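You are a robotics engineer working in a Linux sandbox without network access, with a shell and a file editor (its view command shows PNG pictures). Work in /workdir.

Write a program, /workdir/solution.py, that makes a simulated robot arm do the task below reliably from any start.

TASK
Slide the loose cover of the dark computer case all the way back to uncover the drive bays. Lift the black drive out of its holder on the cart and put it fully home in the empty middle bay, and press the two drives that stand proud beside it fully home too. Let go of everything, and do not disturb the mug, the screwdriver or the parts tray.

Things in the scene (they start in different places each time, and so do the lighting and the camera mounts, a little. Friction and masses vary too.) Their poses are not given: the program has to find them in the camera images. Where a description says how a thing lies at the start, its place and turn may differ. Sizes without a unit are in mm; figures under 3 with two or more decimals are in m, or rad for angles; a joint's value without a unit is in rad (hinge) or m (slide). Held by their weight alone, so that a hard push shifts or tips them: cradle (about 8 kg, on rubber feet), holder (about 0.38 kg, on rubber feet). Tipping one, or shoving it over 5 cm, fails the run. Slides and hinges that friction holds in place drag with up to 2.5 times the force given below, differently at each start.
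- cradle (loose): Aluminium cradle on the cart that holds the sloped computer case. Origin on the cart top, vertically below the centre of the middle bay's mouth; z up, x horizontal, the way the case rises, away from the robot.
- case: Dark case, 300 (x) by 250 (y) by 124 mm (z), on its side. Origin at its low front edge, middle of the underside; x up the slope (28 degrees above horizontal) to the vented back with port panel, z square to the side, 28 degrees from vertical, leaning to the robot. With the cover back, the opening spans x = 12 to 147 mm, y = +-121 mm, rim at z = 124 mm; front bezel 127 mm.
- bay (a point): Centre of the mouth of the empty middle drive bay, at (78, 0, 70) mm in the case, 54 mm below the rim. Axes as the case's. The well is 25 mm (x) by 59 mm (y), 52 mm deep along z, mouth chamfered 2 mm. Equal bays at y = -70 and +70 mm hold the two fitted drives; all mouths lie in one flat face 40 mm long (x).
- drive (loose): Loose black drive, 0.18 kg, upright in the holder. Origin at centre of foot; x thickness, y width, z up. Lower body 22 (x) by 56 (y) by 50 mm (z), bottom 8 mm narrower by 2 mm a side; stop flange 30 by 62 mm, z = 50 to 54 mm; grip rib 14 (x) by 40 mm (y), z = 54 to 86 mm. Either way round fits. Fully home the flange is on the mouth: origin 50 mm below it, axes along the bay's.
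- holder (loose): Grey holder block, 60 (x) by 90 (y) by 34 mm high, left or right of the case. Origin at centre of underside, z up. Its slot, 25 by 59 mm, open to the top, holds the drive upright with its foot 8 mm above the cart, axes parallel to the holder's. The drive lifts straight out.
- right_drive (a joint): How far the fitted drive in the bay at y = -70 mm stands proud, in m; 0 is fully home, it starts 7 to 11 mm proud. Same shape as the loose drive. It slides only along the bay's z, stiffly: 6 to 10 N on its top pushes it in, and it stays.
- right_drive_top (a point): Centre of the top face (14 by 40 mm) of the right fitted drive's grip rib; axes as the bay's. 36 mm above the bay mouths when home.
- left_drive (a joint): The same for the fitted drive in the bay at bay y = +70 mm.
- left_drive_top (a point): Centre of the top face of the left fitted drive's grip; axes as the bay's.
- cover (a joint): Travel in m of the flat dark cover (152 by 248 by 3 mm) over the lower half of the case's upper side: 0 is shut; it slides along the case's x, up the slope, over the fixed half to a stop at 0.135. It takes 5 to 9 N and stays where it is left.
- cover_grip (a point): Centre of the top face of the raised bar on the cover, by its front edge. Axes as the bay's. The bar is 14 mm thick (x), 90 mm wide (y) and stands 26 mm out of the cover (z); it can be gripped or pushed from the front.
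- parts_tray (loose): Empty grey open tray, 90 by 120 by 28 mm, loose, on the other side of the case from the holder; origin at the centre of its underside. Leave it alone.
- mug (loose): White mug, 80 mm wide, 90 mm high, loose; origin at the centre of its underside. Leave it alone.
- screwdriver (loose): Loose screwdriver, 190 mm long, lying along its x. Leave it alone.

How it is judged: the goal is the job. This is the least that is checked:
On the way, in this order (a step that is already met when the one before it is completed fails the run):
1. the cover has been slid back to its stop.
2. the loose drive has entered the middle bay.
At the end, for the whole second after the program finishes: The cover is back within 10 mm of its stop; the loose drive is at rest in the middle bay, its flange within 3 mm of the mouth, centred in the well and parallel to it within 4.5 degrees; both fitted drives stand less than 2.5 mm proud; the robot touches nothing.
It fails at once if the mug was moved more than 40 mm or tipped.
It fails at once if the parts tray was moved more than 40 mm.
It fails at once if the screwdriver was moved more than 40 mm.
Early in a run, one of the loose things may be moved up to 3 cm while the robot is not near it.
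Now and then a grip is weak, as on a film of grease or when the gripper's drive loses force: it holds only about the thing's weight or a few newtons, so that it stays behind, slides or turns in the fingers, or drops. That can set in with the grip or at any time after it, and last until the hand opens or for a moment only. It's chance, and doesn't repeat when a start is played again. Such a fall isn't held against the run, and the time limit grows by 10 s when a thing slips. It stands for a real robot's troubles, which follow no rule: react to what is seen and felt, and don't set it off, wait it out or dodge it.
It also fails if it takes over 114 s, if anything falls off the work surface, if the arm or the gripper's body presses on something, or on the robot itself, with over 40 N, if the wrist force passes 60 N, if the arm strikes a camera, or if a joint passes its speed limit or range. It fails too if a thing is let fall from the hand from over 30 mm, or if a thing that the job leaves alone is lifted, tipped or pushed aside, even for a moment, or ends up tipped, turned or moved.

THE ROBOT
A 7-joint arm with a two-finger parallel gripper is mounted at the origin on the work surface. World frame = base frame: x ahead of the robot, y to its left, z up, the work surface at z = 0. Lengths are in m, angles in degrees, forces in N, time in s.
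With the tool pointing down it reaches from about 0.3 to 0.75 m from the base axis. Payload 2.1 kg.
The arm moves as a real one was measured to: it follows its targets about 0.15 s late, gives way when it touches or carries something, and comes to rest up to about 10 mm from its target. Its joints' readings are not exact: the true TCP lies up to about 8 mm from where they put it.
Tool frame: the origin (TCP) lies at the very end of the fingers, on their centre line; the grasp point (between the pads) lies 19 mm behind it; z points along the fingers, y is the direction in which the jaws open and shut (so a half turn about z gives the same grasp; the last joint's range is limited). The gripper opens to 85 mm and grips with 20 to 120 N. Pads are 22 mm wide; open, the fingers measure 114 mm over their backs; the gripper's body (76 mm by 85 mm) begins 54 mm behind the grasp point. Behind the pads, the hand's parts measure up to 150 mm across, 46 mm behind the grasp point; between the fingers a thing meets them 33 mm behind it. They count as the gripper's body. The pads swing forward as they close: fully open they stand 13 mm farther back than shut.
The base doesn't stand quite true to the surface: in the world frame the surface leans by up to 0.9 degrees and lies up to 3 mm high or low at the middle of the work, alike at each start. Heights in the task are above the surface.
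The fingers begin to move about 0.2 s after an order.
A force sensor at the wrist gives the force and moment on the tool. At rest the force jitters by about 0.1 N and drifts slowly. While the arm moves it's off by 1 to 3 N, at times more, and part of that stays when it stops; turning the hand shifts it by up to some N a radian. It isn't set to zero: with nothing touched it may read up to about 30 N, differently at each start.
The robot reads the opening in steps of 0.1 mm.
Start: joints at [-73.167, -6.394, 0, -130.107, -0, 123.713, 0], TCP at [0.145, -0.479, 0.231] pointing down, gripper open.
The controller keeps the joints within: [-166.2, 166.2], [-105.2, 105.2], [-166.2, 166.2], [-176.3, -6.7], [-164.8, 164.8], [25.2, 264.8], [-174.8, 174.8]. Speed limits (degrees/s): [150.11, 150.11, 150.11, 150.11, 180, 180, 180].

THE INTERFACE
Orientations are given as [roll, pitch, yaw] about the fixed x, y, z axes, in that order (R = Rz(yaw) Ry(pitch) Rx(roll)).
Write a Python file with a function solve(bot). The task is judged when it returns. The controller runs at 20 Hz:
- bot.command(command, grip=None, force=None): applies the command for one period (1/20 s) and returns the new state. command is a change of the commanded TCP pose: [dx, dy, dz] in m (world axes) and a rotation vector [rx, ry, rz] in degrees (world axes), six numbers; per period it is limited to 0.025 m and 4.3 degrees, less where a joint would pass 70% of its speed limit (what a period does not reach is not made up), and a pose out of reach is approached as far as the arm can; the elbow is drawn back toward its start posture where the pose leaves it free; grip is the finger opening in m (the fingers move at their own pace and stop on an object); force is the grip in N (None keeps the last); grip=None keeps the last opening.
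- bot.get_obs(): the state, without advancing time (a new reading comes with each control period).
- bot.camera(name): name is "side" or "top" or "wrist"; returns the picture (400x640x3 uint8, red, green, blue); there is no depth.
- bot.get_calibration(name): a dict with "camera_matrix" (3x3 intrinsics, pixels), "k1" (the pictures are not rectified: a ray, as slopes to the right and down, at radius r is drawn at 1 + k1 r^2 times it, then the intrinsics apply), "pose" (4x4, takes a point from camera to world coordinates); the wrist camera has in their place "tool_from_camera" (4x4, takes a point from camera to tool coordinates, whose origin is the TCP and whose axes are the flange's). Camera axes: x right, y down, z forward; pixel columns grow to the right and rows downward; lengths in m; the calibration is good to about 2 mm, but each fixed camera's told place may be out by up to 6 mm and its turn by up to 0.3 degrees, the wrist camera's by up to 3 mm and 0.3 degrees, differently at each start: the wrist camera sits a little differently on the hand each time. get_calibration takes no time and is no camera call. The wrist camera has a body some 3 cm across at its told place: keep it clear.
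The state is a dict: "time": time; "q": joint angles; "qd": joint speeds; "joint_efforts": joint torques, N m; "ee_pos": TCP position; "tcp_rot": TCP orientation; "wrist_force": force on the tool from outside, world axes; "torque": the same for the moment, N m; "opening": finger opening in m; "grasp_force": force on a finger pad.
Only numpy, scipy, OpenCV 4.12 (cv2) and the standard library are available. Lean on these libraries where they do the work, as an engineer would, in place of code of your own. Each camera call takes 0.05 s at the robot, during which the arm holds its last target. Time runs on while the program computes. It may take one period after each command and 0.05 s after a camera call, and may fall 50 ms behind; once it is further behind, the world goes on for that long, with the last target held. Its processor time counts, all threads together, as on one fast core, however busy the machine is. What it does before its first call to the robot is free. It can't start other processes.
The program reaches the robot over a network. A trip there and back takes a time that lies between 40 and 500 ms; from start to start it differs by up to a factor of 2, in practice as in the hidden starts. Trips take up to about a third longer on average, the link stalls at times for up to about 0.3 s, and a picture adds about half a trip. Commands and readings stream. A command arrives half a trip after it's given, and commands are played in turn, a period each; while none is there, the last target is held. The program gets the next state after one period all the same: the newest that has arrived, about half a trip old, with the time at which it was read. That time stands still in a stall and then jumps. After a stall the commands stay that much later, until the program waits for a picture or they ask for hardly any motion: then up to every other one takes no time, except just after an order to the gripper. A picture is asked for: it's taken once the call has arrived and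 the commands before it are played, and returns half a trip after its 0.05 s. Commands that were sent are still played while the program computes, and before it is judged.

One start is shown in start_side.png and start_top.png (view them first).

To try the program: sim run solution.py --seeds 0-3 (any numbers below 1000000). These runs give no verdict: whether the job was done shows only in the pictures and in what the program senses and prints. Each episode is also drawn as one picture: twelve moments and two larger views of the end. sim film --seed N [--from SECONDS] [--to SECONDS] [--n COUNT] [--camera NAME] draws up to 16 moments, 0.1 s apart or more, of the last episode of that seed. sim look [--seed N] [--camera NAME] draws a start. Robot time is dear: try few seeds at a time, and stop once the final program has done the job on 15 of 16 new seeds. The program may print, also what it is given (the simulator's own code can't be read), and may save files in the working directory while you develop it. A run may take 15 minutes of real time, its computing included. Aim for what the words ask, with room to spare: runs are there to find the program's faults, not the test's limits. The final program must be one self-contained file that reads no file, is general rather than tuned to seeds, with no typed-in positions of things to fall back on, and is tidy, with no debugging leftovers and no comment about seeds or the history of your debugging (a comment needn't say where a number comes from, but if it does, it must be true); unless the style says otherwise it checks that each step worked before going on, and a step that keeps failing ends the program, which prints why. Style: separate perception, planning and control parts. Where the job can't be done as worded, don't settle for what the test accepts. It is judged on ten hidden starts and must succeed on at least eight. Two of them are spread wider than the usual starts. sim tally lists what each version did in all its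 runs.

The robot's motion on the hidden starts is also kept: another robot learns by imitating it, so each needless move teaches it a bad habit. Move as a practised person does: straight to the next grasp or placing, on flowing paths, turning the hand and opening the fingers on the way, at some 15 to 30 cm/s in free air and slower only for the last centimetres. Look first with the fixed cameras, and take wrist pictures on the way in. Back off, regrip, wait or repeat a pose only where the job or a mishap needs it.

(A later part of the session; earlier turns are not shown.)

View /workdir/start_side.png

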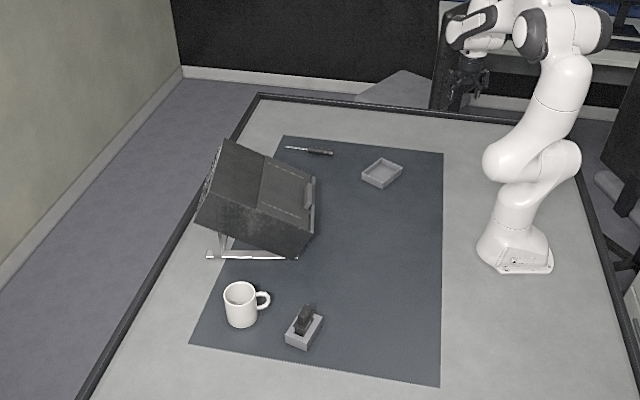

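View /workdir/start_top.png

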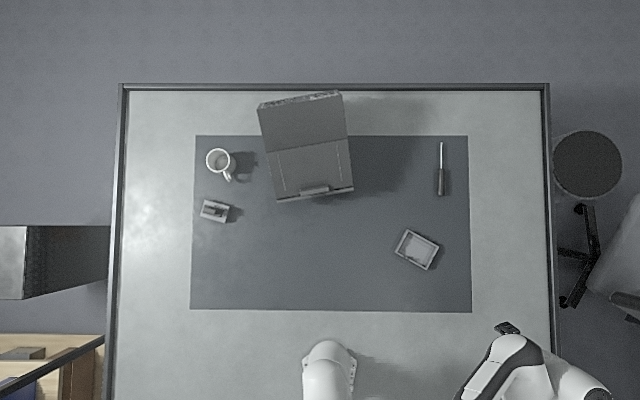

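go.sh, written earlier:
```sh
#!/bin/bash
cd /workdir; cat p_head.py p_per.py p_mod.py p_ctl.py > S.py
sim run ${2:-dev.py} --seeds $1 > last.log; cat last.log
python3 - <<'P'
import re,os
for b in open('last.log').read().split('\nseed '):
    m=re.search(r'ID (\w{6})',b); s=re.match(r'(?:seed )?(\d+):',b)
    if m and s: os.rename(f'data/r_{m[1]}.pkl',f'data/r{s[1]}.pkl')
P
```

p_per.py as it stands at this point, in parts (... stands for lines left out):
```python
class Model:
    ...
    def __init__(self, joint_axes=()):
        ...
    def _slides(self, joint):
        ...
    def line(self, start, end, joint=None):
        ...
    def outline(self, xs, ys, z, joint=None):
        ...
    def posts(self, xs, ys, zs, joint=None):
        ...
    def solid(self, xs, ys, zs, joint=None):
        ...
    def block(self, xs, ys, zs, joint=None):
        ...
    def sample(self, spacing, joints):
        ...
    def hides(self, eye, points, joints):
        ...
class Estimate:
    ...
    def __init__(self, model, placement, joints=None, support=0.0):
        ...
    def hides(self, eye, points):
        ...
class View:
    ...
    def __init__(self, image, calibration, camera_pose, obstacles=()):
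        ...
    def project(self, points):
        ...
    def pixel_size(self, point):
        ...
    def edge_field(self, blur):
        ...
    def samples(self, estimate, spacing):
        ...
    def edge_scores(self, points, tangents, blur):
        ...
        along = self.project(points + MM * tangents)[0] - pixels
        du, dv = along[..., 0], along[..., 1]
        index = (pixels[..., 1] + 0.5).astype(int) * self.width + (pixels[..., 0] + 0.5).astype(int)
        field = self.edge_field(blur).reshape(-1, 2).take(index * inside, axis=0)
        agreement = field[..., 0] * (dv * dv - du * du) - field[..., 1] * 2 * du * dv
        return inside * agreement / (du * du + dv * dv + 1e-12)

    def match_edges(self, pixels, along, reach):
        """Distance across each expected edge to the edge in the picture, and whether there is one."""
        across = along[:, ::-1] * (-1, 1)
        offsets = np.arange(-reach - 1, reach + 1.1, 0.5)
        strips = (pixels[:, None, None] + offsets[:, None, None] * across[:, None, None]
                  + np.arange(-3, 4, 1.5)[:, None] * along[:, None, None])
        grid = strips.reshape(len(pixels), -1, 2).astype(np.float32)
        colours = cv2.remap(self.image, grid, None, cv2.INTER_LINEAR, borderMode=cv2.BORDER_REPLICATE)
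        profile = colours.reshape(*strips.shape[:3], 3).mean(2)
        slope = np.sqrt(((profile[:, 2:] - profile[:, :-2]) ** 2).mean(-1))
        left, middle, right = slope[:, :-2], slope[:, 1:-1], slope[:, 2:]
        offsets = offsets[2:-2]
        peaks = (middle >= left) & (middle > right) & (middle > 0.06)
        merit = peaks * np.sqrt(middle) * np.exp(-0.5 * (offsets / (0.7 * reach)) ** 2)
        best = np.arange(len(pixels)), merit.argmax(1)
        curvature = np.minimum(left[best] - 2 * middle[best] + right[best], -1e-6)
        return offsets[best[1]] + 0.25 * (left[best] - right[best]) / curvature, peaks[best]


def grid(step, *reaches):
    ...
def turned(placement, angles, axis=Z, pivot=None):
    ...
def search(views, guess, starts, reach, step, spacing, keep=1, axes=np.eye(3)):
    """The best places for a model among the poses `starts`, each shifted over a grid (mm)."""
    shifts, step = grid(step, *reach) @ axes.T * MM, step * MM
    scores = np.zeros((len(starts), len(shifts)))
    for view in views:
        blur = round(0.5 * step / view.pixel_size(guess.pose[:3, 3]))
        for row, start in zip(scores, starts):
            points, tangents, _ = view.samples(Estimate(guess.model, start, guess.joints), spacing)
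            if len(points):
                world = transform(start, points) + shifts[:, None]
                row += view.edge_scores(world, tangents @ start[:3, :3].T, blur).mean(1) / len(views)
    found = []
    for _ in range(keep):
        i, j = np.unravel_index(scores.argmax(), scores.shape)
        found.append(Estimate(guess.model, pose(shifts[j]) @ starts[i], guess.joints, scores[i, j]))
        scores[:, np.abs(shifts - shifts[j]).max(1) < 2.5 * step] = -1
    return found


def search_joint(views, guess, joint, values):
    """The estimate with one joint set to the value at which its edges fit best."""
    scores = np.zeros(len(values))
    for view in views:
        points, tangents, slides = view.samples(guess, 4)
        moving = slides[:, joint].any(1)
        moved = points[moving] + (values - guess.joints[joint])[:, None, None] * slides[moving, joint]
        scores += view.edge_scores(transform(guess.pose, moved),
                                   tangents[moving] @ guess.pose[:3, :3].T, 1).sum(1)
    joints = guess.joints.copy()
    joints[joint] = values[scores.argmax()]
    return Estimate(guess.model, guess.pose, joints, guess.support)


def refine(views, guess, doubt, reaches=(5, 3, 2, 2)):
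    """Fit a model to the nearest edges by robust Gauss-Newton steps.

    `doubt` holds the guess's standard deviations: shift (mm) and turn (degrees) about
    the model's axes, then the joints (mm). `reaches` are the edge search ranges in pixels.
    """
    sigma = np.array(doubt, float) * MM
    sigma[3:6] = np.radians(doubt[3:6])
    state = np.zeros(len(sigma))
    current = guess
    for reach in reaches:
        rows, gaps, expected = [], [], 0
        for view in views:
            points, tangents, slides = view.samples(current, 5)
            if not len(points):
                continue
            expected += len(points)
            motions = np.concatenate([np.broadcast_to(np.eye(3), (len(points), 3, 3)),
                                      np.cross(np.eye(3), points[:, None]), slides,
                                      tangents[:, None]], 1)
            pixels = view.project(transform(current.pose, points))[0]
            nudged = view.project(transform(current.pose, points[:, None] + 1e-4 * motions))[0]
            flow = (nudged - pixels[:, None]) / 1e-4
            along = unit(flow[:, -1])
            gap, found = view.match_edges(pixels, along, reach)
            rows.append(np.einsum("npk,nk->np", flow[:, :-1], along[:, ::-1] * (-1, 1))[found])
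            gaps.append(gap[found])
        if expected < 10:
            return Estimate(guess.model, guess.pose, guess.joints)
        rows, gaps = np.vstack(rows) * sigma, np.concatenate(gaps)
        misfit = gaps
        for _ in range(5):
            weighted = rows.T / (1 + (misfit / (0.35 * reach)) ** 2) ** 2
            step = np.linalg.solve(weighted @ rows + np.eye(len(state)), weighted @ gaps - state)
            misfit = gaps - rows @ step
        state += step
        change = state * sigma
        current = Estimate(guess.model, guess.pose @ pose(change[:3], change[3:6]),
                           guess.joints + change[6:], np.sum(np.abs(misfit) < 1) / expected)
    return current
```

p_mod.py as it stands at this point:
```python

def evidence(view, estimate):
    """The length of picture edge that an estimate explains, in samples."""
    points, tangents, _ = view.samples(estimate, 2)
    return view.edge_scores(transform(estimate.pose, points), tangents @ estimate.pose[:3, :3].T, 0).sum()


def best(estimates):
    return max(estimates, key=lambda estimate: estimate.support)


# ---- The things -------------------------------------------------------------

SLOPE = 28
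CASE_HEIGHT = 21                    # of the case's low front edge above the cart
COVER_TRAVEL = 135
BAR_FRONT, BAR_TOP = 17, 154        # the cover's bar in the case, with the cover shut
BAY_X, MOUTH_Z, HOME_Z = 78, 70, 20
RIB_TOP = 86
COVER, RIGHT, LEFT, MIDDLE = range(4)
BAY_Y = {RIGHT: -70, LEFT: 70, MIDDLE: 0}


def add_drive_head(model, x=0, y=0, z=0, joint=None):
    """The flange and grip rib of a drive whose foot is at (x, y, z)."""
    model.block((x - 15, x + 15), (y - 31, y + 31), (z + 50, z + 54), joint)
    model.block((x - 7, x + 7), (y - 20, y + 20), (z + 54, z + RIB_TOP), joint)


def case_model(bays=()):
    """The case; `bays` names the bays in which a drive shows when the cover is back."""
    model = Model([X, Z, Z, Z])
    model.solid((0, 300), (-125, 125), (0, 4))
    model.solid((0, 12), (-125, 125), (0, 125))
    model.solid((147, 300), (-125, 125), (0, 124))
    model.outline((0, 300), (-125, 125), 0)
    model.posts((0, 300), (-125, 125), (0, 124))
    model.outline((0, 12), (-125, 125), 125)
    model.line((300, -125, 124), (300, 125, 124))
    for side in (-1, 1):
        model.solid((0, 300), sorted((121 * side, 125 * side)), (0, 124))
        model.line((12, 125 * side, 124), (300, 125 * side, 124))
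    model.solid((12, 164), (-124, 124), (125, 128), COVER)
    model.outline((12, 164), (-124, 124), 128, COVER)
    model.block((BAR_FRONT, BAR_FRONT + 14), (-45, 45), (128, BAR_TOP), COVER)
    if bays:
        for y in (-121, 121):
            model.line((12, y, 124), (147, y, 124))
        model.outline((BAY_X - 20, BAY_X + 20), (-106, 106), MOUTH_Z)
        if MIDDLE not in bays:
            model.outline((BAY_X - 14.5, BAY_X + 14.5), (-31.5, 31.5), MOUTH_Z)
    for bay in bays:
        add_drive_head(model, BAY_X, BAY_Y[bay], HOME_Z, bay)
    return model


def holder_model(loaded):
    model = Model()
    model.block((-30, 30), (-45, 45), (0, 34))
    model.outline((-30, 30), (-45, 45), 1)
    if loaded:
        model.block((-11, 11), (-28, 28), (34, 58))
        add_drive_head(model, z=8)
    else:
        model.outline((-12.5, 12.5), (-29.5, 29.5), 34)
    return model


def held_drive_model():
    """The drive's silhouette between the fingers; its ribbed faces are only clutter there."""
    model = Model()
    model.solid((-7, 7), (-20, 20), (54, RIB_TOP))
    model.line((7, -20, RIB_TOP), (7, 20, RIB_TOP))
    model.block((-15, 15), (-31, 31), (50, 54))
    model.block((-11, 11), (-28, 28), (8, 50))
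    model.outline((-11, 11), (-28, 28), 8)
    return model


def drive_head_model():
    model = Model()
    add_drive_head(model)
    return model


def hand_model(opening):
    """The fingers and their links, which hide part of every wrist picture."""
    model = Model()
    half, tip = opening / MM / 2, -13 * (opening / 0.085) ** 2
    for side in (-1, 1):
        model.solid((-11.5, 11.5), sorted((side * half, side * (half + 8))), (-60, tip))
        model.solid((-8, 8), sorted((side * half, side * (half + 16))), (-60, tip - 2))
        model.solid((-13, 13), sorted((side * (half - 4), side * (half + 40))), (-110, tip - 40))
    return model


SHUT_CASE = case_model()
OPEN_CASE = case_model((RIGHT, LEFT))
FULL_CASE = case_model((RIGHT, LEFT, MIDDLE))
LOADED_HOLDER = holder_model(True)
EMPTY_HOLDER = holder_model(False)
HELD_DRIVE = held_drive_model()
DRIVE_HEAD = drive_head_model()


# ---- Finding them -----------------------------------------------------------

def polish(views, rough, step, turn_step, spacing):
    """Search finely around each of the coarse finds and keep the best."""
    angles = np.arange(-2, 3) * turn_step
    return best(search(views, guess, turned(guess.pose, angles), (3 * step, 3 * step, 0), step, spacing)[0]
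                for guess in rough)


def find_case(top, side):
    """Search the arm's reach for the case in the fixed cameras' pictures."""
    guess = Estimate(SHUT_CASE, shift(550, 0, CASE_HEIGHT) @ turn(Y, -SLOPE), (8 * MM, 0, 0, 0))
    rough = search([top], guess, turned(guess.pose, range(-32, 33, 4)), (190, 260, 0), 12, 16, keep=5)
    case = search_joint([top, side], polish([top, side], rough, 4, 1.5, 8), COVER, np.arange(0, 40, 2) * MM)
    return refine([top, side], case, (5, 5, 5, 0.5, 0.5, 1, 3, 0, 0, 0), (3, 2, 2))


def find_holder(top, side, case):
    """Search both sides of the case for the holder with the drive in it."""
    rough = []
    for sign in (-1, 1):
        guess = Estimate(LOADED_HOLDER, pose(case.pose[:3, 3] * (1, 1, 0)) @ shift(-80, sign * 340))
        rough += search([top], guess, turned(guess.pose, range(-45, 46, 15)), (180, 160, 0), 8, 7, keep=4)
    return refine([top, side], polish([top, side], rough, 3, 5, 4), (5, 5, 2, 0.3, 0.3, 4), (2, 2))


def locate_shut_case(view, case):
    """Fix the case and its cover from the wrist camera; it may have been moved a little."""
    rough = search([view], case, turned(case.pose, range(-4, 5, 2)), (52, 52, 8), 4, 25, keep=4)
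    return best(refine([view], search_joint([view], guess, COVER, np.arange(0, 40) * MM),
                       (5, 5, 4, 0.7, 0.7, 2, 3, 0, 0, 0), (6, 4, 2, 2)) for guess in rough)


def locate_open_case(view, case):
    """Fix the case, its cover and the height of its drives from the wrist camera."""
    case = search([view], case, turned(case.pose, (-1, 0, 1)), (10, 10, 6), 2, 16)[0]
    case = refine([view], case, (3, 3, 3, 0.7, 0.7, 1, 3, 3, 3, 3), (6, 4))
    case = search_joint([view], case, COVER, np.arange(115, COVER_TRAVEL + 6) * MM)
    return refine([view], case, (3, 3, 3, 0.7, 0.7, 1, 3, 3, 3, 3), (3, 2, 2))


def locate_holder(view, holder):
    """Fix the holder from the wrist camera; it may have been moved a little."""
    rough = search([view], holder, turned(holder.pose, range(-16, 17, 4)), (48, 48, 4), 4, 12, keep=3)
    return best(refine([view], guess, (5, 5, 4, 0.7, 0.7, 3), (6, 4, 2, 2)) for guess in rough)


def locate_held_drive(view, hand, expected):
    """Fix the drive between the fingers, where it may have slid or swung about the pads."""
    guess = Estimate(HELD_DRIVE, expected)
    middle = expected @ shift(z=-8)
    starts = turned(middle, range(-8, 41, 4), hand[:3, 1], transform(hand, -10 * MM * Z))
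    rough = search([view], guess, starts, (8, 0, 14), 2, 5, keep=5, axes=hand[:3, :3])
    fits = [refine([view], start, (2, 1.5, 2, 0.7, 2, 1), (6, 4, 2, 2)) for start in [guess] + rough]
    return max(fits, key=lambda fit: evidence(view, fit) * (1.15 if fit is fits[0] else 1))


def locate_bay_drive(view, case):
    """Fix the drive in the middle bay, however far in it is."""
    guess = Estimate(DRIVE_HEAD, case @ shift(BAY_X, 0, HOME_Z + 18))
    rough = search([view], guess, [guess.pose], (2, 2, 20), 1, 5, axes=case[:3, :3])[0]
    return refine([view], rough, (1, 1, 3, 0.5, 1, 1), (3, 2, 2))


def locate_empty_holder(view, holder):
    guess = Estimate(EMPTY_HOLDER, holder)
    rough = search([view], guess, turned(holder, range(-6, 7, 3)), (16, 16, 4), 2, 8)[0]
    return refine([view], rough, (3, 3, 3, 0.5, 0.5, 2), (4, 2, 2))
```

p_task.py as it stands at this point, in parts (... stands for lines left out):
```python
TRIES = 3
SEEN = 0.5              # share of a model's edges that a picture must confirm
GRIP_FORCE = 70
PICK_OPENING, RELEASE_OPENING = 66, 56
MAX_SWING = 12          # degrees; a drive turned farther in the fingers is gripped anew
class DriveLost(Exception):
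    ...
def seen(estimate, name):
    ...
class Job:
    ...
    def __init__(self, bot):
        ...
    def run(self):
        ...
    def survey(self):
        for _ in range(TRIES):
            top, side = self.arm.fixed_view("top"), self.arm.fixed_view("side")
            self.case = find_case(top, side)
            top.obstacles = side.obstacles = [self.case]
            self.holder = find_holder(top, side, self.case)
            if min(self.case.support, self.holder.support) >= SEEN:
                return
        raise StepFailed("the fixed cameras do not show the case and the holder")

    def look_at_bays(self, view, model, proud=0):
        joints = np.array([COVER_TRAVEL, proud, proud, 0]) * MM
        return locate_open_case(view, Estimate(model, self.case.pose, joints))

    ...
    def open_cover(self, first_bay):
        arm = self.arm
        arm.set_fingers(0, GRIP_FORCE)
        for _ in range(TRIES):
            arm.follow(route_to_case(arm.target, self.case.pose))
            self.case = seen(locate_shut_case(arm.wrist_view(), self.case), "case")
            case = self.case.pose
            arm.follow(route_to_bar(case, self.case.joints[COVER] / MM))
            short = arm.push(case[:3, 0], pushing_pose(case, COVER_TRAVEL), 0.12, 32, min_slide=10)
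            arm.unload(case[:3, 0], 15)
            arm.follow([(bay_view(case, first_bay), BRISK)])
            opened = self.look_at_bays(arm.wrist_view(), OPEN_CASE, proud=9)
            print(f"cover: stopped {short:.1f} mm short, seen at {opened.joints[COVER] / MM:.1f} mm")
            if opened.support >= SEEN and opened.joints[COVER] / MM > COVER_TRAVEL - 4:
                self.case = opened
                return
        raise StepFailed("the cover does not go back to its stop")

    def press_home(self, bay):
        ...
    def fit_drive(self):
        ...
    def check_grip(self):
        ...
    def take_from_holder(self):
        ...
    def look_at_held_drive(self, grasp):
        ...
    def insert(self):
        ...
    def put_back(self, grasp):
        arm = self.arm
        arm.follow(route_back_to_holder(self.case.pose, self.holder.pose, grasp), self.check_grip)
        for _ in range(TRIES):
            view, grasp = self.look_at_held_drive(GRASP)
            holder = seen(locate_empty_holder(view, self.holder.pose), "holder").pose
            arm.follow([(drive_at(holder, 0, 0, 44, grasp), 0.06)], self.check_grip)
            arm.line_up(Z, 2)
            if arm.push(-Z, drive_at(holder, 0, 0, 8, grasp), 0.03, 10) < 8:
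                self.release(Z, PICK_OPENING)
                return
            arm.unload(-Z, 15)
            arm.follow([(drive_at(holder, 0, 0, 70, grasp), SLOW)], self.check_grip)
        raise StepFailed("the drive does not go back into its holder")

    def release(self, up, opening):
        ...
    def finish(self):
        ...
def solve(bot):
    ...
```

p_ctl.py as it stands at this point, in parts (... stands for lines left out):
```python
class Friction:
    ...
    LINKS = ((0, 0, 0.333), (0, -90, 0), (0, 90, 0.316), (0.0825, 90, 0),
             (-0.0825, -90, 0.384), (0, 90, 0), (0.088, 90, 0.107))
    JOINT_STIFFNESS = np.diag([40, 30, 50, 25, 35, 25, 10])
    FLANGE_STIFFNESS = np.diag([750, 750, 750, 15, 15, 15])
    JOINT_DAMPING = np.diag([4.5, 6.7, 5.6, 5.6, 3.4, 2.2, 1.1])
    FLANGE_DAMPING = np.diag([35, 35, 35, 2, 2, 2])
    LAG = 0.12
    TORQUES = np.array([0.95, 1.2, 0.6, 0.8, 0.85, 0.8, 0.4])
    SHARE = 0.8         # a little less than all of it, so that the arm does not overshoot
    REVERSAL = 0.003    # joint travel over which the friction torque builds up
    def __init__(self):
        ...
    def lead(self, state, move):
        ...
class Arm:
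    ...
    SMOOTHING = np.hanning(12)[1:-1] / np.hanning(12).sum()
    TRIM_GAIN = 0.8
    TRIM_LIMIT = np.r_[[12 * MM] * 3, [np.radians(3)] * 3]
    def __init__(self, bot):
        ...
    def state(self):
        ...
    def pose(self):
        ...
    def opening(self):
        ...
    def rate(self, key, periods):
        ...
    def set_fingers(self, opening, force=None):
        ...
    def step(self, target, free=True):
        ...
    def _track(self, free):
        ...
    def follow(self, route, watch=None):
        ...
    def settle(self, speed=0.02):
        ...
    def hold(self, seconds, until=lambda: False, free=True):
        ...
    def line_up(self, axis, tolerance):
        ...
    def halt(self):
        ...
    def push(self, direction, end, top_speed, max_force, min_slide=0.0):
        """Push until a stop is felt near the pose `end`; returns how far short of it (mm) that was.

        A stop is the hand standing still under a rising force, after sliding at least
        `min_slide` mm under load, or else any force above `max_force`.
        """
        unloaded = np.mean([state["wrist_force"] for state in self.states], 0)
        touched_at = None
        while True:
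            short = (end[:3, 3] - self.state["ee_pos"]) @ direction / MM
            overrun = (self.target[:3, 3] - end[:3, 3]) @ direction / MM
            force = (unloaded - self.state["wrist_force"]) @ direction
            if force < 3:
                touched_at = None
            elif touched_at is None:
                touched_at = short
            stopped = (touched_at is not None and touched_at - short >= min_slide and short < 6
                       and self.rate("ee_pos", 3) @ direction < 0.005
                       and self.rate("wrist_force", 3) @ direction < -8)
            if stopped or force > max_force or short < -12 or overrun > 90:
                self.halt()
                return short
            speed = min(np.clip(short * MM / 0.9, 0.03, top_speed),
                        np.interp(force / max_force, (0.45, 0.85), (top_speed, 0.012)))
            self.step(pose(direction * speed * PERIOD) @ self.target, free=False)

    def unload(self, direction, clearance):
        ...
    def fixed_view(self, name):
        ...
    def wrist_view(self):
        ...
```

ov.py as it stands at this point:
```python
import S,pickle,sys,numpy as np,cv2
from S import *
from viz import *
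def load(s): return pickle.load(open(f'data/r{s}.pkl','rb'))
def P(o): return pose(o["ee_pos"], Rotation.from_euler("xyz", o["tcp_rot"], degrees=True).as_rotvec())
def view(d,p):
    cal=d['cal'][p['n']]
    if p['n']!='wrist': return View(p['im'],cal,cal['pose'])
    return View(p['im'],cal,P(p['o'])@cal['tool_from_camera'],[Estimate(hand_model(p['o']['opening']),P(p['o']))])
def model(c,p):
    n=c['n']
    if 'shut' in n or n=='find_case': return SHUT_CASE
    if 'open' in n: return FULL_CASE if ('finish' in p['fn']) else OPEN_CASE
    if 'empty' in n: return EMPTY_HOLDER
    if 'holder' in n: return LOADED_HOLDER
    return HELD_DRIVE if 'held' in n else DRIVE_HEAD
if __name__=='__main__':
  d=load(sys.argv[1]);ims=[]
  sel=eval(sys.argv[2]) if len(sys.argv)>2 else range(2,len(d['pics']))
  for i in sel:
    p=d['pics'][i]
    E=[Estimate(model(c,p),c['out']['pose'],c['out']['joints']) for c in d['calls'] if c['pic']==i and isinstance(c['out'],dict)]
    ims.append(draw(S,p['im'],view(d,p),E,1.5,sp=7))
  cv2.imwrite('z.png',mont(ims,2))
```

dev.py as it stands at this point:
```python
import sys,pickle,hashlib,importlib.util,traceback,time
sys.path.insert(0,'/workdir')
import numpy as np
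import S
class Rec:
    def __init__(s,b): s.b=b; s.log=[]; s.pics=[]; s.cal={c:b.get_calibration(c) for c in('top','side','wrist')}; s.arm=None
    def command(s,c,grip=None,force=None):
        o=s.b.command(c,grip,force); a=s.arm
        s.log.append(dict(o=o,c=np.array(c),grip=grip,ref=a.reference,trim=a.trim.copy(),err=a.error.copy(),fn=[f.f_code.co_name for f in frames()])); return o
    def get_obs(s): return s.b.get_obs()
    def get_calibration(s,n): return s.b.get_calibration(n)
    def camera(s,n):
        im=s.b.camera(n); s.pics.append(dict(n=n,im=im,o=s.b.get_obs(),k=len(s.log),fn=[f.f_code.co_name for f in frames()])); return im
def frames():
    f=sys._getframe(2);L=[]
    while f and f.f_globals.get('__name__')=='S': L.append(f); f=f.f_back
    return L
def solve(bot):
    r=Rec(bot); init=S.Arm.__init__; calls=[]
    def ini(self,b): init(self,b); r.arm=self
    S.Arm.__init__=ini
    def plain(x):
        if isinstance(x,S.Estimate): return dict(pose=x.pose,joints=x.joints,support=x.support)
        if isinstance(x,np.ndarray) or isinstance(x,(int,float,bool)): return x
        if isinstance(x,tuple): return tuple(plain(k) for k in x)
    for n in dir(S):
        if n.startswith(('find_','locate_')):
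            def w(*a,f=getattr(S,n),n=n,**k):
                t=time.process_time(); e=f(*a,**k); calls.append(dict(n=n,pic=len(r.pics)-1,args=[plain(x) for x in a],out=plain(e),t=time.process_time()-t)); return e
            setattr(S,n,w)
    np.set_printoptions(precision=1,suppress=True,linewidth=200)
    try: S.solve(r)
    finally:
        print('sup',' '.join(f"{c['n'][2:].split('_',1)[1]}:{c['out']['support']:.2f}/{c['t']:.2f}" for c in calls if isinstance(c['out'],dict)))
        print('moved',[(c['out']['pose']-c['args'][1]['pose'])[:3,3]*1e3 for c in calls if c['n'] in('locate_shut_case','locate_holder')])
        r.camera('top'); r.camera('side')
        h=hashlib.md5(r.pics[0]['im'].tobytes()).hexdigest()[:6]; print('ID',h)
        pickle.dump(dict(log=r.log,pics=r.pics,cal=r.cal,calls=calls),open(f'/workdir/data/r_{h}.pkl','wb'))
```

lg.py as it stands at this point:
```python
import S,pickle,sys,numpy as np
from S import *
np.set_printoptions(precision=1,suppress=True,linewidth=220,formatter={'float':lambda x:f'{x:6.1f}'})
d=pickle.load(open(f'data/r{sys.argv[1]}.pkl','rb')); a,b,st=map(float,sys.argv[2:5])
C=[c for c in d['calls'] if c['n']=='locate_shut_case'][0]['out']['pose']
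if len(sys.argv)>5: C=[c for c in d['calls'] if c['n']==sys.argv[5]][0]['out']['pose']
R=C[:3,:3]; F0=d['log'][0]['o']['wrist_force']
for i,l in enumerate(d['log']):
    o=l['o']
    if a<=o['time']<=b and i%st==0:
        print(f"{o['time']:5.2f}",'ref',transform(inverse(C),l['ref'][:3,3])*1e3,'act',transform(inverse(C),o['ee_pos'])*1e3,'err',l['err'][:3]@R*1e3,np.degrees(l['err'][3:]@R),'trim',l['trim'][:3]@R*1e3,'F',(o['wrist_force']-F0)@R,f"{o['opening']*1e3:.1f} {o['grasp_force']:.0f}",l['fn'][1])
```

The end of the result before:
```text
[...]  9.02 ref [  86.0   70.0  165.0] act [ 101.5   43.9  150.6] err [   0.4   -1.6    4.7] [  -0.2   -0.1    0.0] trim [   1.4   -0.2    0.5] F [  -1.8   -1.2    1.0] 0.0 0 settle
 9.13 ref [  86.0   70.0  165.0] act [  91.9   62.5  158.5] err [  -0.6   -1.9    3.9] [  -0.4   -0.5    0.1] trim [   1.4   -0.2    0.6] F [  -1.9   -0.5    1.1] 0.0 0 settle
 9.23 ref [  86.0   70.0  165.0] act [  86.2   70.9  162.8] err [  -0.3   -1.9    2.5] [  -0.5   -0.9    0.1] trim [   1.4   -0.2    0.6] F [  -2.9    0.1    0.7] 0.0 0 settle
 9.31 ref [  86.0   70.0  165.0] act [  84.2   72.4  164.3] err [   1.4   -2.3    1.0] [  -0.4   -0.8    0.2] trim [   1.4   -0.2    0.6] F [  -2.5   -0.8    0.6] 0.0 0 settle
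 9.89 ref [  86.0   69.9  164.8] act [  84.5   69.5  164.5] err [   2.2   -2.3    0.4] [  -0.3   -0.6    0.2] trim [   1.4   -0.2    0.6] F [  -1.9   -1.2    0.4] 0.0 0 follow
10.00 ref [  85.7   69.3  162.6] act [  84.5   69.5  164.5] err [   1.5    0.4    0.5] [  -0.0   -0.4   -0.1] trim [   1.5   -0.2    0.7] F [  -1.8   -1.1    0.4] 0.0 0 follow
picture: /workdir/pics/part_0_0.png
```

```bash
cd /workdir; sim film --seed 0 --from 3.4 --to 5.8 --n 16 --camera wrist
```

View /workdir/pics/part_0_0.png

```text
picture: /workdir/pics/part_1_0.png
```

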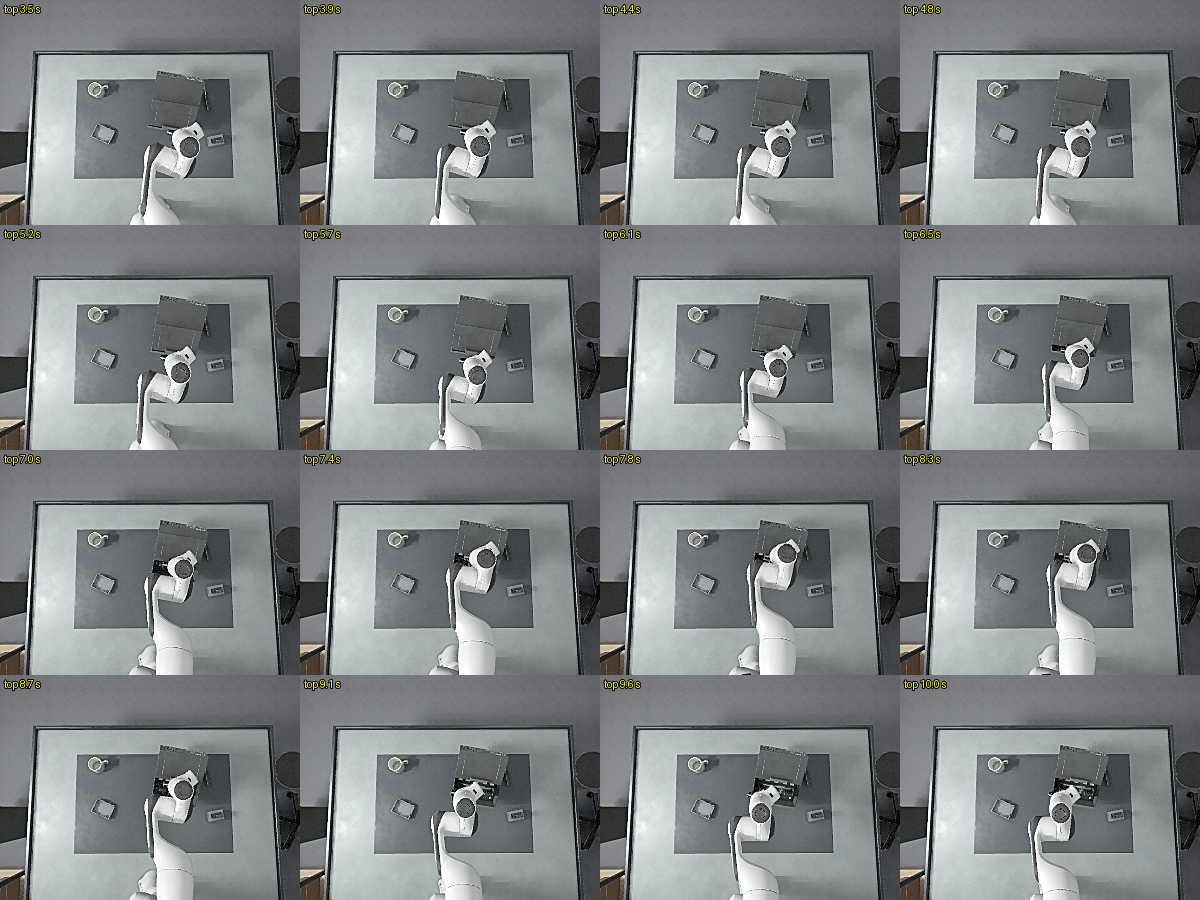

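View /workdir/pics/part_1_0.png

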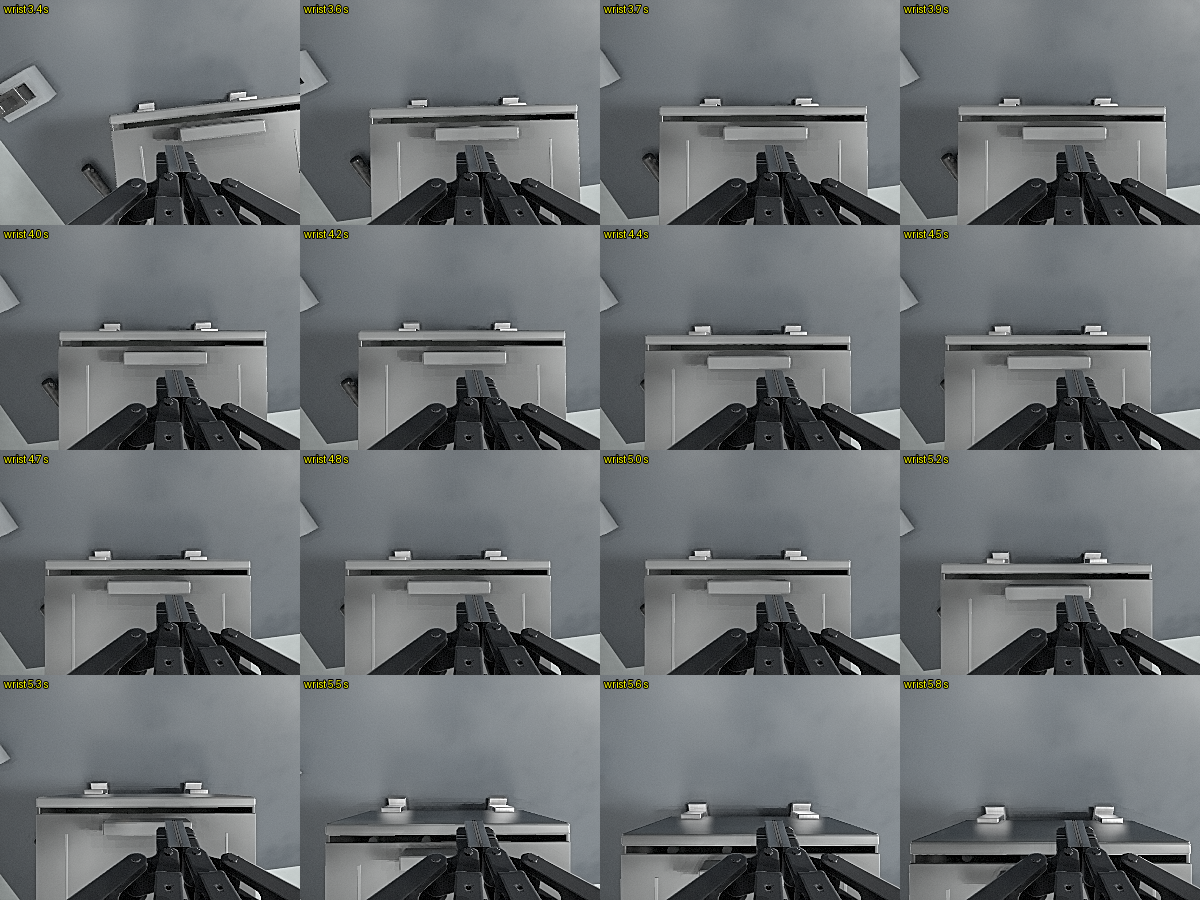

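```bash
cd /workdir; python3 - <<'E'
s=open('p_per.py').read()
s=s.replace('''    def match_edges(''','''    def weights(self, points, tangents):
        """Sample weights that count the picture's upright edges as much as its level ones."""
        along = np.abs(self.project(points + MM * tangents)[0] - self.project(points)[0])
        upright = (along[:, 1] > 0.5 * along[:, 0]).astype(int)
        weights = 1 / (np.bincount(upright)[upright] + 0.1 * len(points))
        return weights / weights.sum()

    def match_edges(''')
s=s.replace('''                world = transform(start, points) + shifts[:, None]
                row += view.edge_scores(world, tangents @ start[:3, :3].T, blur).mean(1) / len(views)
''','''                points, tangents = transform(start, points), tangents @ start[:3, :3].T
                weights = view.weights(points, tangents) / len(views)
                row += view.edge_scores(points + shifts[:, None], tangents, blur) @ weights
''')
s=s.replace("rows, gaps, expected = [], [], 0","rows, gaps, weights = [], [], []")
s=s.replace('''            if not len(points):
                continue
            expected += len(points)
''','''            if len(points) < 10:
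                return Estimate(guess.model, guess.pose, guess.joints)
''')
s=s.replace('''        if expected < 10:
            return Estimate(guess.model, guess.pose, guess.joints)
''','')
s=s.replace('''            gaps.append(gap[found])
''','''            gaps.append(gap[found])
            weights.append(view.weights(world, tangents @ current.pose[:3, :3].T)[found] / len(views))
''').replace('''            pixels = view.project(transform(current.pose, points))[0]
''','''            world = transform(current.pose, points)
            pixels = view.project(world)[0]
''').replace("np.sum(np.abs(misfit) < 1) / expected","np.concatenate(weights) @ (np.abs(misfit) < 1)")
a=s.index('def search_joint');b=s.index('def refine')
s=s[:a]+'''def search_joint(views, guess, joint, values):
    """The estimate with one joint set to the value (mm) at which its edges fit best."""
    scores = np.zeros(len(values))
    for view in views:
        points, tangents, slides = view.samples(guess, 6)
        moving = slides[:, joint].any(1)
        travel = values * MM - guess.joints[joint]
        moved = transform(guess.pose, points[moving] + travel[:, None, None] * slides[moving, joint])
        scores += view.edge_scores(moved, tangents[moving] @ guess.pose[:3, :3].T, 1).sum(1)
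    joints = guess.joints.copy()
    joints[joint] = values[scores.argmax()] * MM
    return Estimate(guess.model, guess.pose, joints, guess.support)


'''+s[b:]
open('p_per.py','w').write(s)
s=open('p_mod.py').read()
s=s[:s.index('def polish')]+'''def polish(views, guess, reach, step, turn_step, spacing):
    """Search finely around a coarse find."""
    return search(views, guess, turned(guess.pose, np.arange(-1, 2) * turn_step), reach, step, spacing)[0]


def find_case(top, side):
    """Search the arm's reach for the case in the fixed cameras' pictures."""
    views = [top, side]
    guess = Estimate(SHUT_CASE, shift(550, 0, CASE_HEIGHT) @ turn(Y, -SLOPE), (8 * MM, 0, 0, 0))
    rough = search([top], guess, turned(guess.pose, range(-32, 33, 4)), (190, 260, 0), 12, 18, keep=5)
    case = best(polish(views, start, (12, 12, 0), 4, 1.5, 8) for start in rough)
    case = search_joint(views, case, COVER, np.arange(0, 40, 2))
    return refine(views, case, (5, 5, 5, 0.5, 0.5, 1, 3, 0, 0, 0), (3, 2, 2))


def find_holder(top, side, case):
    """Search both sides of the case for the holder with the drive in it."""
    views, rough = [top, side], []
    for sign in (-1, 1):
        guess = Estimate(LOADED_HOLDER, pose(case[:3, 3] * (1, 1, 0)) @ shift(-80, sign * 340))
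        rough += search([top], guess, turned(guess.pose, range(-45, 46, 15)), (180, 160, 0), 8, 7, keep=4)
    holder = best(polish(views, start, (9, 9, 0), 3, 5, 4) for start in rough)
    return refine(views, holder, (5, 5, 3, 0.3, 0.3, 4), (2, 2))


def locate_case(view, guess, covers):
    """Fix the case from the wrist camera, though it may have been moved; `covers` are travels to try."""
    fits = []
    for rough in search([view], guess, turned(guess.pose, (-2, 0, 2)), (50, 50, 10), 5, 30, keep=3):
        case = polish([view], search_joint([view], rough, COVER, covers), (6, 6, 6), 2, 1, 25)
        case = search_joint([view], case, COVER, covers)
        fits.append(refine([view], case, (4, 4, 4, 0.7, 0.7, 1, 3, 2, 2, 4), (5, 3, 2, 2)))
        if fits[-1].support > CERTAIN:
            break
    return best(fits)


def locate_holder(view, guess):
    """Fix the holder from the wrist camera, though it may have been moved."""
    rough = search([view], guess, turned(guess.pose, range(-15, 16, 5)), (50, 50, 10), 5, 18, keep=3)
    holder = best(polish([view], start, (6, 6, 8), 2, 2.5, 10) for start in rough)
    return refine([view], holder, (4, 4, 4, 0.7, 0.7, 2), (4, 3, 2, 2))


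'''+s[s.index('def locate_held_drive'):s.index('def locate_empty_holder')]
s=s.replace("# ---- Finding them ---","# ---- Finding them ---").replace("def polish(","CERTAIN = 0.78          # edge support beyond which no other candidate is tried\n\n\ndef polish(")
open('p_mod.py','w').write(s)
s=open('p_task.py').read()
s=s.replace("find_holder(top, side, self.case)","find_holder(top, side, self.case.pose)")
s=s.replace("locate_open_case(view, Estimate(model, self.case.pose, joints))","locate_case(view, Estimate(model, self.case.pose, joints), np.arange(115, 141))")
s=s.replace("locate_shut_case(arm.wrist_view(), self.case)","locate_case(arm.wrist_view(), self.case, np.arange(0, 115))")
s=s.replace("locate_empty_holder(view, self.holder.pose)","locate_holder(view, Estimate(EMPTY_HOLDER, self.holder.pose))")
open('p_task.py','w').write(s)
E
cat p_head.py p_per.py p_mod.py p_plan.py p_ctl.py p_task.py > S.py
cat > t9.py <<'E'
from ov import *
import time
np.set_printoptions(precision=1,suppress=True,linewidth=220,formatter={'float':lambda x:f'{x:5.1f}'})
rng=np.random.default_rng(0)
for s in sys.argv[1:]:
    d=load(s);print(s);c0=d['calls'][0]['out']['pose']
    for c in d['calls']:
        if 'locate' in c['n'] and ('case' in c['n'] or 'holder' in c['n']):
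            p=d['pics'][c['pic']];m=model(c,p)
            if 'case' in c['n']: m=FULL_CASE if 'finish' in p['fn'] else SHUT_CASE if c['args'][1]['joints'][0]<.1 else OPEN_CASE
            out=[];t=time.process_time()
            for k in range(6):
                v=view(d,p)
                v.obstacles+=[Estimate(HELD_DRIVE,k['out']['pose']) for k in d['calls'] if k['pic']==c['pic'] and 'held' in k['n']]
                g=Estimate(m,displaced(c['out']['pose'],np.r_[rng.uniform(-.035,.035,2),rng.uniform(-.009,.009),rng.normal(0,.007,2),rng.uniform(-.03,.03)]),c['args'][1]['joints'])
                e=locate_holder(v,g) if 'holder' in c['n'] else locate_case(v,g,np.arange(0,115) if m is SHUT_CASE else np.arange(115,141))
                k=np.array([0,0,.08]) if 'holder' in c['n'] else np.array([.078,0,.1])
                out.append(np.r_[(transform(inverse(c['out']['pose'] if 'holder' in c['n'] else c0)@e.pose,k)-k)*1e3,e.joints[:3]*1e3,e.support*100])
            print(f"  {c['n'][7:]:10} {(time.process_time()-t)/6:.2f}s",np.median(out,0),'spread',np.ptp(out,axis=0))
E
OPENBLAS_NUM_THREADS=1 python3 t9.py 0 1 2 3
```

```text
0
  shut_case  0.10s [ 13.2  -2.1   8.7   6.9   0.0   0.0  90.5] spread [  0.1   0.8   0.4   0.0   0.0   0.0   0.9]
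  open_case  0.33s [ 19.2 -17.5   6.2 135.7   9.4   7.0  75.7] spread [  0.3   1.4   3.1   2.7   3.5   1.0   3.7]
  holder     0.18s [ -0.1   0.1   0.8  84.2] spread [  0.6   0.1   0.4   3.6]
  open_case  0.27s [ 19.0 -17.6   7.7 134.8  -1.3  -1.1  78.0] spread [  0.4   1.3   1.6   0.9   0.9   1.4   2.4]
  open_case  0.31s [ 18.3 -17.9   7.0 136.1  -0.2  -0.7  78.4] spread [  0.0   0.4   1.1   1.0   0.9   1.3   2.1]
1
  shut_case  0.12s [ 29.1 -28.1  -6.7  10.9   0.0   0.0  81.8] spread [ 12.4   9.7  19.9  11.9   0.0   0.0  12.8]
  open_case  0.35s [ 29.4 -24.8  -3.8 137.5   8.7   7.4  74.8] spread [  1.2   7.1   8.2   2.6   3.0   4.3   9.2]
  holder     0.17s [ -0.3   0.1   1.1  85.3] spread [  0.9   0.7   0.3   7.0]
  open_case  0.18s [ 29.1 -24.8  -2.6 134.3  -1.0  -0.3  82.4] spread [  0.1   0.2   0.1   1.7   0.3   0.1   2.5]
  open_case  0.23s [ 29.0 -23.6  -2.7 138.0  -1.1  -1.0  79.3] spread [  0.2   1.4   3.0   4.6   1.1   2.6   5.4]
2
  shut_case  0.09s [ 16.0  11.2  -0.8  13.4   0.0   0.0  90.5] spread [  0.4   0.3   0.9   0.2   0.0   0.0   3.2]
  open_case  0.24s [ 19.5  13.2   0.7 134.6   8.3   7.7  78.4] spread [  1.0   0.5   0.5   2.1   0.9   3.5  10.7]
  holder     0.17s [ -0.3  -0.1   1.2  88.0] spread [  0.2   0.0   0.7   1.4]
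  open_case  0.19s [ 19.4  12.6   0.5 135.1  -0.4  -1.5  79.9] spread [  0.5   0.7   0.1   0.2   1.3   1.6   1.9]
  open_case  0.24s [ 19.3  14.1   1.2 135.9  -1.5  -1.2  79.5] spread [  0.0   0.9   1.3   0.6   0.7   2.4   6.4]
3
  shut_case  0.11s [ 22.4  -8.0  -8.8   9.6   0.0   0.0  88.3] spread [  0.0   0.2   0.1   0.1   0.0   0.0   1.1]
  open_case  0.19s [ 22.3  -5.9  -6.8 136.7   8.9   9.4  83.3] spread [  0.0   0.1   0.1   0.1   0.3   0.2   1.7]
  holder     0.18s [ -0.3  -0.4   1.2  83.0] spread [  0.4   0.7   1.4   7.5]
  open_case  0.23s [ 23.0  -6.9  -7.4 135.2  -0.5  -0.1  83.3] spread [  1.0   0.7   2.1  20.8   2.2   4.0  18.9]
  open_case  0.22s [ 22.7  -6.3  -7.4 135.8  -0.5  -2.4  84.6] spread [  0.4   1.6   2.9   2.7   0.6   4.7   6.8]
```

```bash
cd /workdir; python3 - <<'E'
s=open('p_ctl.py').read()
s=s.replace('''            force = (unloaded - self.state["wrist_force"]) @ direction
''','''            load = unloaded - self.state["wrist_force"]
            force = load @ direction
''')
s=s.replace('''            if stopped or force > max_force or short < -12 or overrun > 90:''','''            blocked = force > max_force or np.linalg.norm(np.cross(load, direction)) > 22
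            missed = short < (-10 if touched_at is None else -35) or overrun > 110
            if stopped or blocked or missed:''')
open('p_ctl.py','w').write(s)
s=open('ov.py').read()
s=s.replace("    if 'open' in n:","    if n=='locate_case' and c['args'][1]['joints'][0]<.1: return SHUT_CASE\n    if 'open' in n or n=='locate_case':").replace("if 'empty' in n:","if 'holder' in n and 'put_back' in p['fn']:")
open('ov.py','w').write(s)
E
sed -i "s/'locate_shut_case','locate_holder'/'locate_case','locate_holder'/" dev.py; sed -i "s/=='locate_shut_case'/ in('locate_shut_case','locate_case')/" lg.py; ./go.sh 4-11 | grep -v -e drawn -e ID
```

```text
seed 4: ran (35.16 s, 1.32 s of it while the program computed)
  peaks (forces smoothed over 0.04 s; joint_speed as a share of its limit): {'wrist_N': 37.85, 'joint_speed': 0.3}
  printed:
    cover: stopped -2.9 mm short, seen at 136.9 mm
    drive at y = 70: pressed to 0.6 mm above home
    drive at y = -70: pressed to 0.9 mm above home
    held [ 1.9  0.9 -0.8] 1.029635322599738 0.9151020408163268
    loose drive: stopped -2.5 mm above home [133.3  -1.1   0.    0. ]
    end [133.6  -1.2  -1.1  -1.5] 0.8015071251976966 0.8941658246024567 [133.6  -1.2  -1.1  -5.2]
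    Done: the cover is back and all three drives are home.
    sup case:0.91/0.28 holder:0.77/0.19 case:0.81/0.21 case:0.75/0.39 holder:0.85/0.19 held_drive:0.92/0.10 case:0.78/0.24 case:0.80/0.47 bay_drive:0.89/0.02
    moved [array([ 27.2, -16.5,   3.6]), array([14. ,  0.6,  3.7]), array([ 4.3, -5.3,  8.4]), array([ 0.4, -1.4, -0.5]), array([-0.1,  0.5,  0.2])]
seed 5: ran (39.71 s, 1.62 s of it while the program computed)
  peaks (forces smoothed over 0.04 s; joint_speed as a share of its limit): {'wrist_N': 50.41, 'joint_speed': 0.24}
  printed:
    cover: stopped 134.6 mm short, seen at 138.2 mm
    cover: stopped -3.7 mm short, seen at 133.1 mm
    drive at y = -70: pressed to 1.6 mm above home
    drive at y = 70: pressed to 2.7 mm above home
    held [-2.5  1.   1.5] 0.5284786110222135 0.8037644590775327
    loose drive: stopped -0.8 mm above home [135.3  -1.8   0.4   0. ]
    end [135.8  -1.2   0.4  -2.6] 0.7993394774272742 0.877253629739935 [135.8  -1.2   0.4  -5.2]
    Done: the cover is back and all three drives are home.
    sup case:0.93/0.29 holder:0.80/0.20 case:0.79/0.23 case:0.37/0.42 case:0.78/0.10 case:0.73/0.30 holder:0.90/0.19 held_drive:0.80/0.11 case:0.83/0.19 case:0.80/0.73 bay_drive:0.88/0.02
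    moved [array([ 3.6, -2. ,  4. ]), array([-18.2,   4.3,   4.8]), array([-18.9,  -2.1,   0.1]), array([12.5, -0.3,  0.9]), array([ 3.5, -0.4,  4.4]), array([0.2, 0.4, 1.2]), array([-0.1,  1.2, -0.7])]
seed 6: ran (36.98 s, 1.41 s of it while the program computed)
  peaks (forces smoothed over 0.04 s; joint_speed as a share of its limit): {'wrist_N': 33.51, 'joint_speed': 0.25}
  printed:
    cover: stopped -2.9 mm short, seen at 134.3 mm
    drive at y = -70: pressed to -1.5 mm above home
    drive at y = 70: pressed to -1.1 mm above home
    held [-0.2  1.4 -0.1] 0.25740384077525125 1.0000000000000004
    loose drive: stopped 37.0 mm above home [135.2  -0.7  -0.9   0. ]
    held [-0.7  1.3  0.4] 0.7000997164857495 0.8007679529424582
    loose drive: stopped 37.8 mm above home [135.6  -1.4  -0.8   0. ]
    held [-0.9  1.2  0.5] 0.9283094074395762 0.9028076577435257
    loose drive: stopped 37.8 mm above home [136.1  -1.6  -0.5   0. ]
    Stopped: the drive does not go into the middle bay.
    sup case:0.84/0.29 holder:0.79/0.20 case:0.85/0.22 case:0.77/0.42 holder:0.83/0.18 held_drive:1.00/0.10 case:0.88/0.21 held_drive:0.80/0.10 case:0.84/0.17 held_drive:0.90/0.10 case:0.83/0.21
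    moved [array([28.7, -6.1,  6. ]), array([ 2.3,  1.6, -0.7]), array([ 8.1, -1.3,  4.4]), array([-2.6, -0. ,  2.4]), array([ 0.2, -0.3, -0.5]), array([-0.2,  0.1,  0. ])]
seed 7: ran (41.23 s, 1.46 s of it while the program computed)
  peaks (forces smoothed over 0.04 s; joint_speed as a share of its limit): {'wrist_N': 39.71, 'joint_speed': 0.35}
  printed:
    cover: stopped -1.7 mm short, seen at 136.8 mm
    drive at y = 70: pressed to -2.1 mm above home
    drive at y = -70: pressed to -2.4 mm above home
    the drive has slipped out of the fingers 23.6167 [ -55.4 -345.6   40.6]
    held [ 1.1 -1.5  1.6] 0.7444454116243727 0.8211038860981843
    loose drive: stopped -2.9 mm above home [134.8  -1.1  -0.6   0. ]
    end [136.1  -0.7   0.4  -0.4] 0.8091495930395732 0.8676450657321533 [136.1  -0.7   0.4  -6.2]
    Done: the cover is back and all three drives are home.
    sup case:0.89/0.30 holder:0.75/0.23 case:0.85/0.23 case:0.88/0.26 holder:0.83/0.19 holder:0.84/0.21 held_drive:0.82/0.11 case:0.83/0.20 case:0.81/0.54 bay_drive:0.87/0.02
    moved [array([-10. , -12. ,   8.2]), array([17.3,  0.2,  1.2]), array([ 0.7, -2.9, 11.4]), array([-0.1, -0.7, -0.6]), array([ 0.3, -0.7, -0.1]), array([ 0.3,  0.9, -0.6])]
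seed 8: ran (34.47 s, 1.33 s of it while the program computed)
  peaks (forces smoothed over 0.04 s; joint_speed as a share of its limit): {'wrist_N': 35.76, 'joint_speed': 0.34}
  printed:
    cover: stopped -1.5 mm short, seen at 134.2 mm
    drive at y = -70: pressed to -1.1 mm above home
    drive at y = 70: pressed to 0.8 mm above home
    held [0.9 0.5 1. ] 0.7768082940788186 0.7958818263205012
    loose drive: stopped 0.3 mm above home [135.1  -1.   -0.4   0. ]
    end [136.6  -0.4  -1.6  -1.5] 0.826379183038422 0.8201226436520554 [136.6  -0.4  -1.6  -5.8]
    Done: the cover is back and all three drives are home.
    sup case:0.82/0.25 holder:0.73/0.22 case:0.83/0.40 case:0.77/0.45 holder:0.92/0.25 held_drive:0.80/0.11 case:0.86/0.19 case:0.83/0.27 bay_drive:0.82/0.02
    moved [array([27.1,  4.8,  1.4]), array([0.9, 1.3, 0.9]), array([10.2,  5.2,  4.2]), array([-2.5,  1.3,  1.1]), array([ 0.2,  0.5, -0.3])]
seed 9: ran (43.83 s, 1.78 s of it while the program computed)
  peaks (forces smoothed over 0.04 s; joint_speed as a share of its limit): {'wrist_N': 35.84, 'joint_speed': 0.24}
  printed:
    cover: stopped -2.7 mm short, seen at 135.5 mm
    drive at y = -70: pressed to -1.4 mm above home
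    drive at y = 70: pressed to 0.3 mm above home
    held [ 0.3  0.8 -0.5] 1.029667466931367 0.8982146997449576
    loose drive: stopped 42.4 mm above home [136.2   0.2  -0.7   0. ]
    held [-0.1  0.8  1.2] 0.7095031851511416 0.7753056833964218
    loose drive: stopped 40.8 mm above home [136.7  -1.6  -0.7   0. ]
    held [-0.1  0.8  0.6] 0.4016683032479827 0.7753056833964217
    loose drive: stopped -1.4 mm above home [135.   -1.5  -0.9   0. ]
    end [137.8  -0.9  -0.7  -1.5] 0.8125626060128485 0.8763343175107882 [137.8  -0.9  -0.7  -4.3]
    Done: the cover is back and all three drives are home.
    sup case:0.82/0.26 holder:0.68/0.22 case:0.83/0.30 case:0.77/0.35 holder:0.90/0.35 held_drive:0.90/0.11 case:0.76/0.42 held_drive:0.78/0.10 case:0.78/0.18 held_drive:0.78/0.11 case:0.77/0.36 case:0.81/0.24 bay_drive:0.88/0.02
    moved [array([12.5,  3.2, 14.3]), array([12. ,  1.1,  2. ]), array([-1.1, -3.2,  4.2]), array([ 1. , -0.8, -1.3]), array([-2.3,  1.1,  2.5]), array([-0. ,  0.2, -0. ]), array([-0. ,  0.4, -0.2])]
seed 10: ran (33.51 s, 1.66 s of it while the program computed)
  peaks (forces smoothed over 0.04 s; joint_speed as a share of its limit): {'wrist_N': 42.56, 'joint_speed': 0.26}
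  printed:
    cover: stopped -10.9 mm short, seen at 135.1 mm
    drive at y = 70: pressed to 2.7 mm above home
    drive at y = -70: pressed to 3.6 mm above home
    held [ 1.8 -1.2  1.4] 0.4186825621380996 0.8625143880291596
    loose drive: stopped -0.3 mm above home [134.7  -1.8   1.    0. ]
    end [135.9  -0.1  -2.2   0.2] 0.7724402895288927 0.9136482179078527 [135.9  -0.1  -2.2  -5.5]
    Done: the cover is back and all three drives are home.
    sup case:0.82/0.57 holder:0.79/0.20 case:0.91/0.33 case:0.76/0.39 holder:0.81/0.27 held_drive:0.86/0.11 case:0.79/0.26 case:0.77/0.42 bay_drive:0.91/0.02
    moved [array([  5.9, -10.3,  12. ]), array([  7.6, -18.4,  -0.5]), array([ 4.9, -8.8, 11.7]), array([-2.9, -1.5,  2.7]), array([ 2.1,  0.4, -1. ])]
seed 11: ran (35.33 s, 1.15 s of it while the program computed)
  peaks (forces smoothed over 0.04 s; joint_speed as a share of its limit): {'wrist_N': 40.14, 'joint_speed': 0.25}
  printed:
    cover: stopped 1.3 mm short, seen at 132.7 mm
    drive at y = -70: pressed to -1.0 mm above home
    drive at y = 70: pressed to 0.4 mm above home
    held [-0.7  1.8  0.1] 0.675279273460951 0.789079229122056
    loose drive: stopped -1.9 mm above home [135.3   0.   -1.9   0. ]
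    end [137.1  -0.7  -1.8  -2.5] 0.8621008041548205 0.8453232414415667 [137.1  -0.7  -1.8  -6.4]
    Done: the cover is back and all three drives are home.
    sup case:0.71/0.28 holder:0.70/0.23 case:0.77/0.34 case:0.87/0.30 holder:0.90/0.20 held_drive:0.79/0.10 case:0.83/0.18 case:0.86/0.23 bay_drive:0.85/0.02
    moved [array([ 1. , 26.4,  7.5]), array([23.6, -5.8,  2.9]), array([15.8,  0.8,  3.5]), array([0.2, 0.9, 0.3]), array([ 0.1,  0.4, -0.5])]
8 run
```

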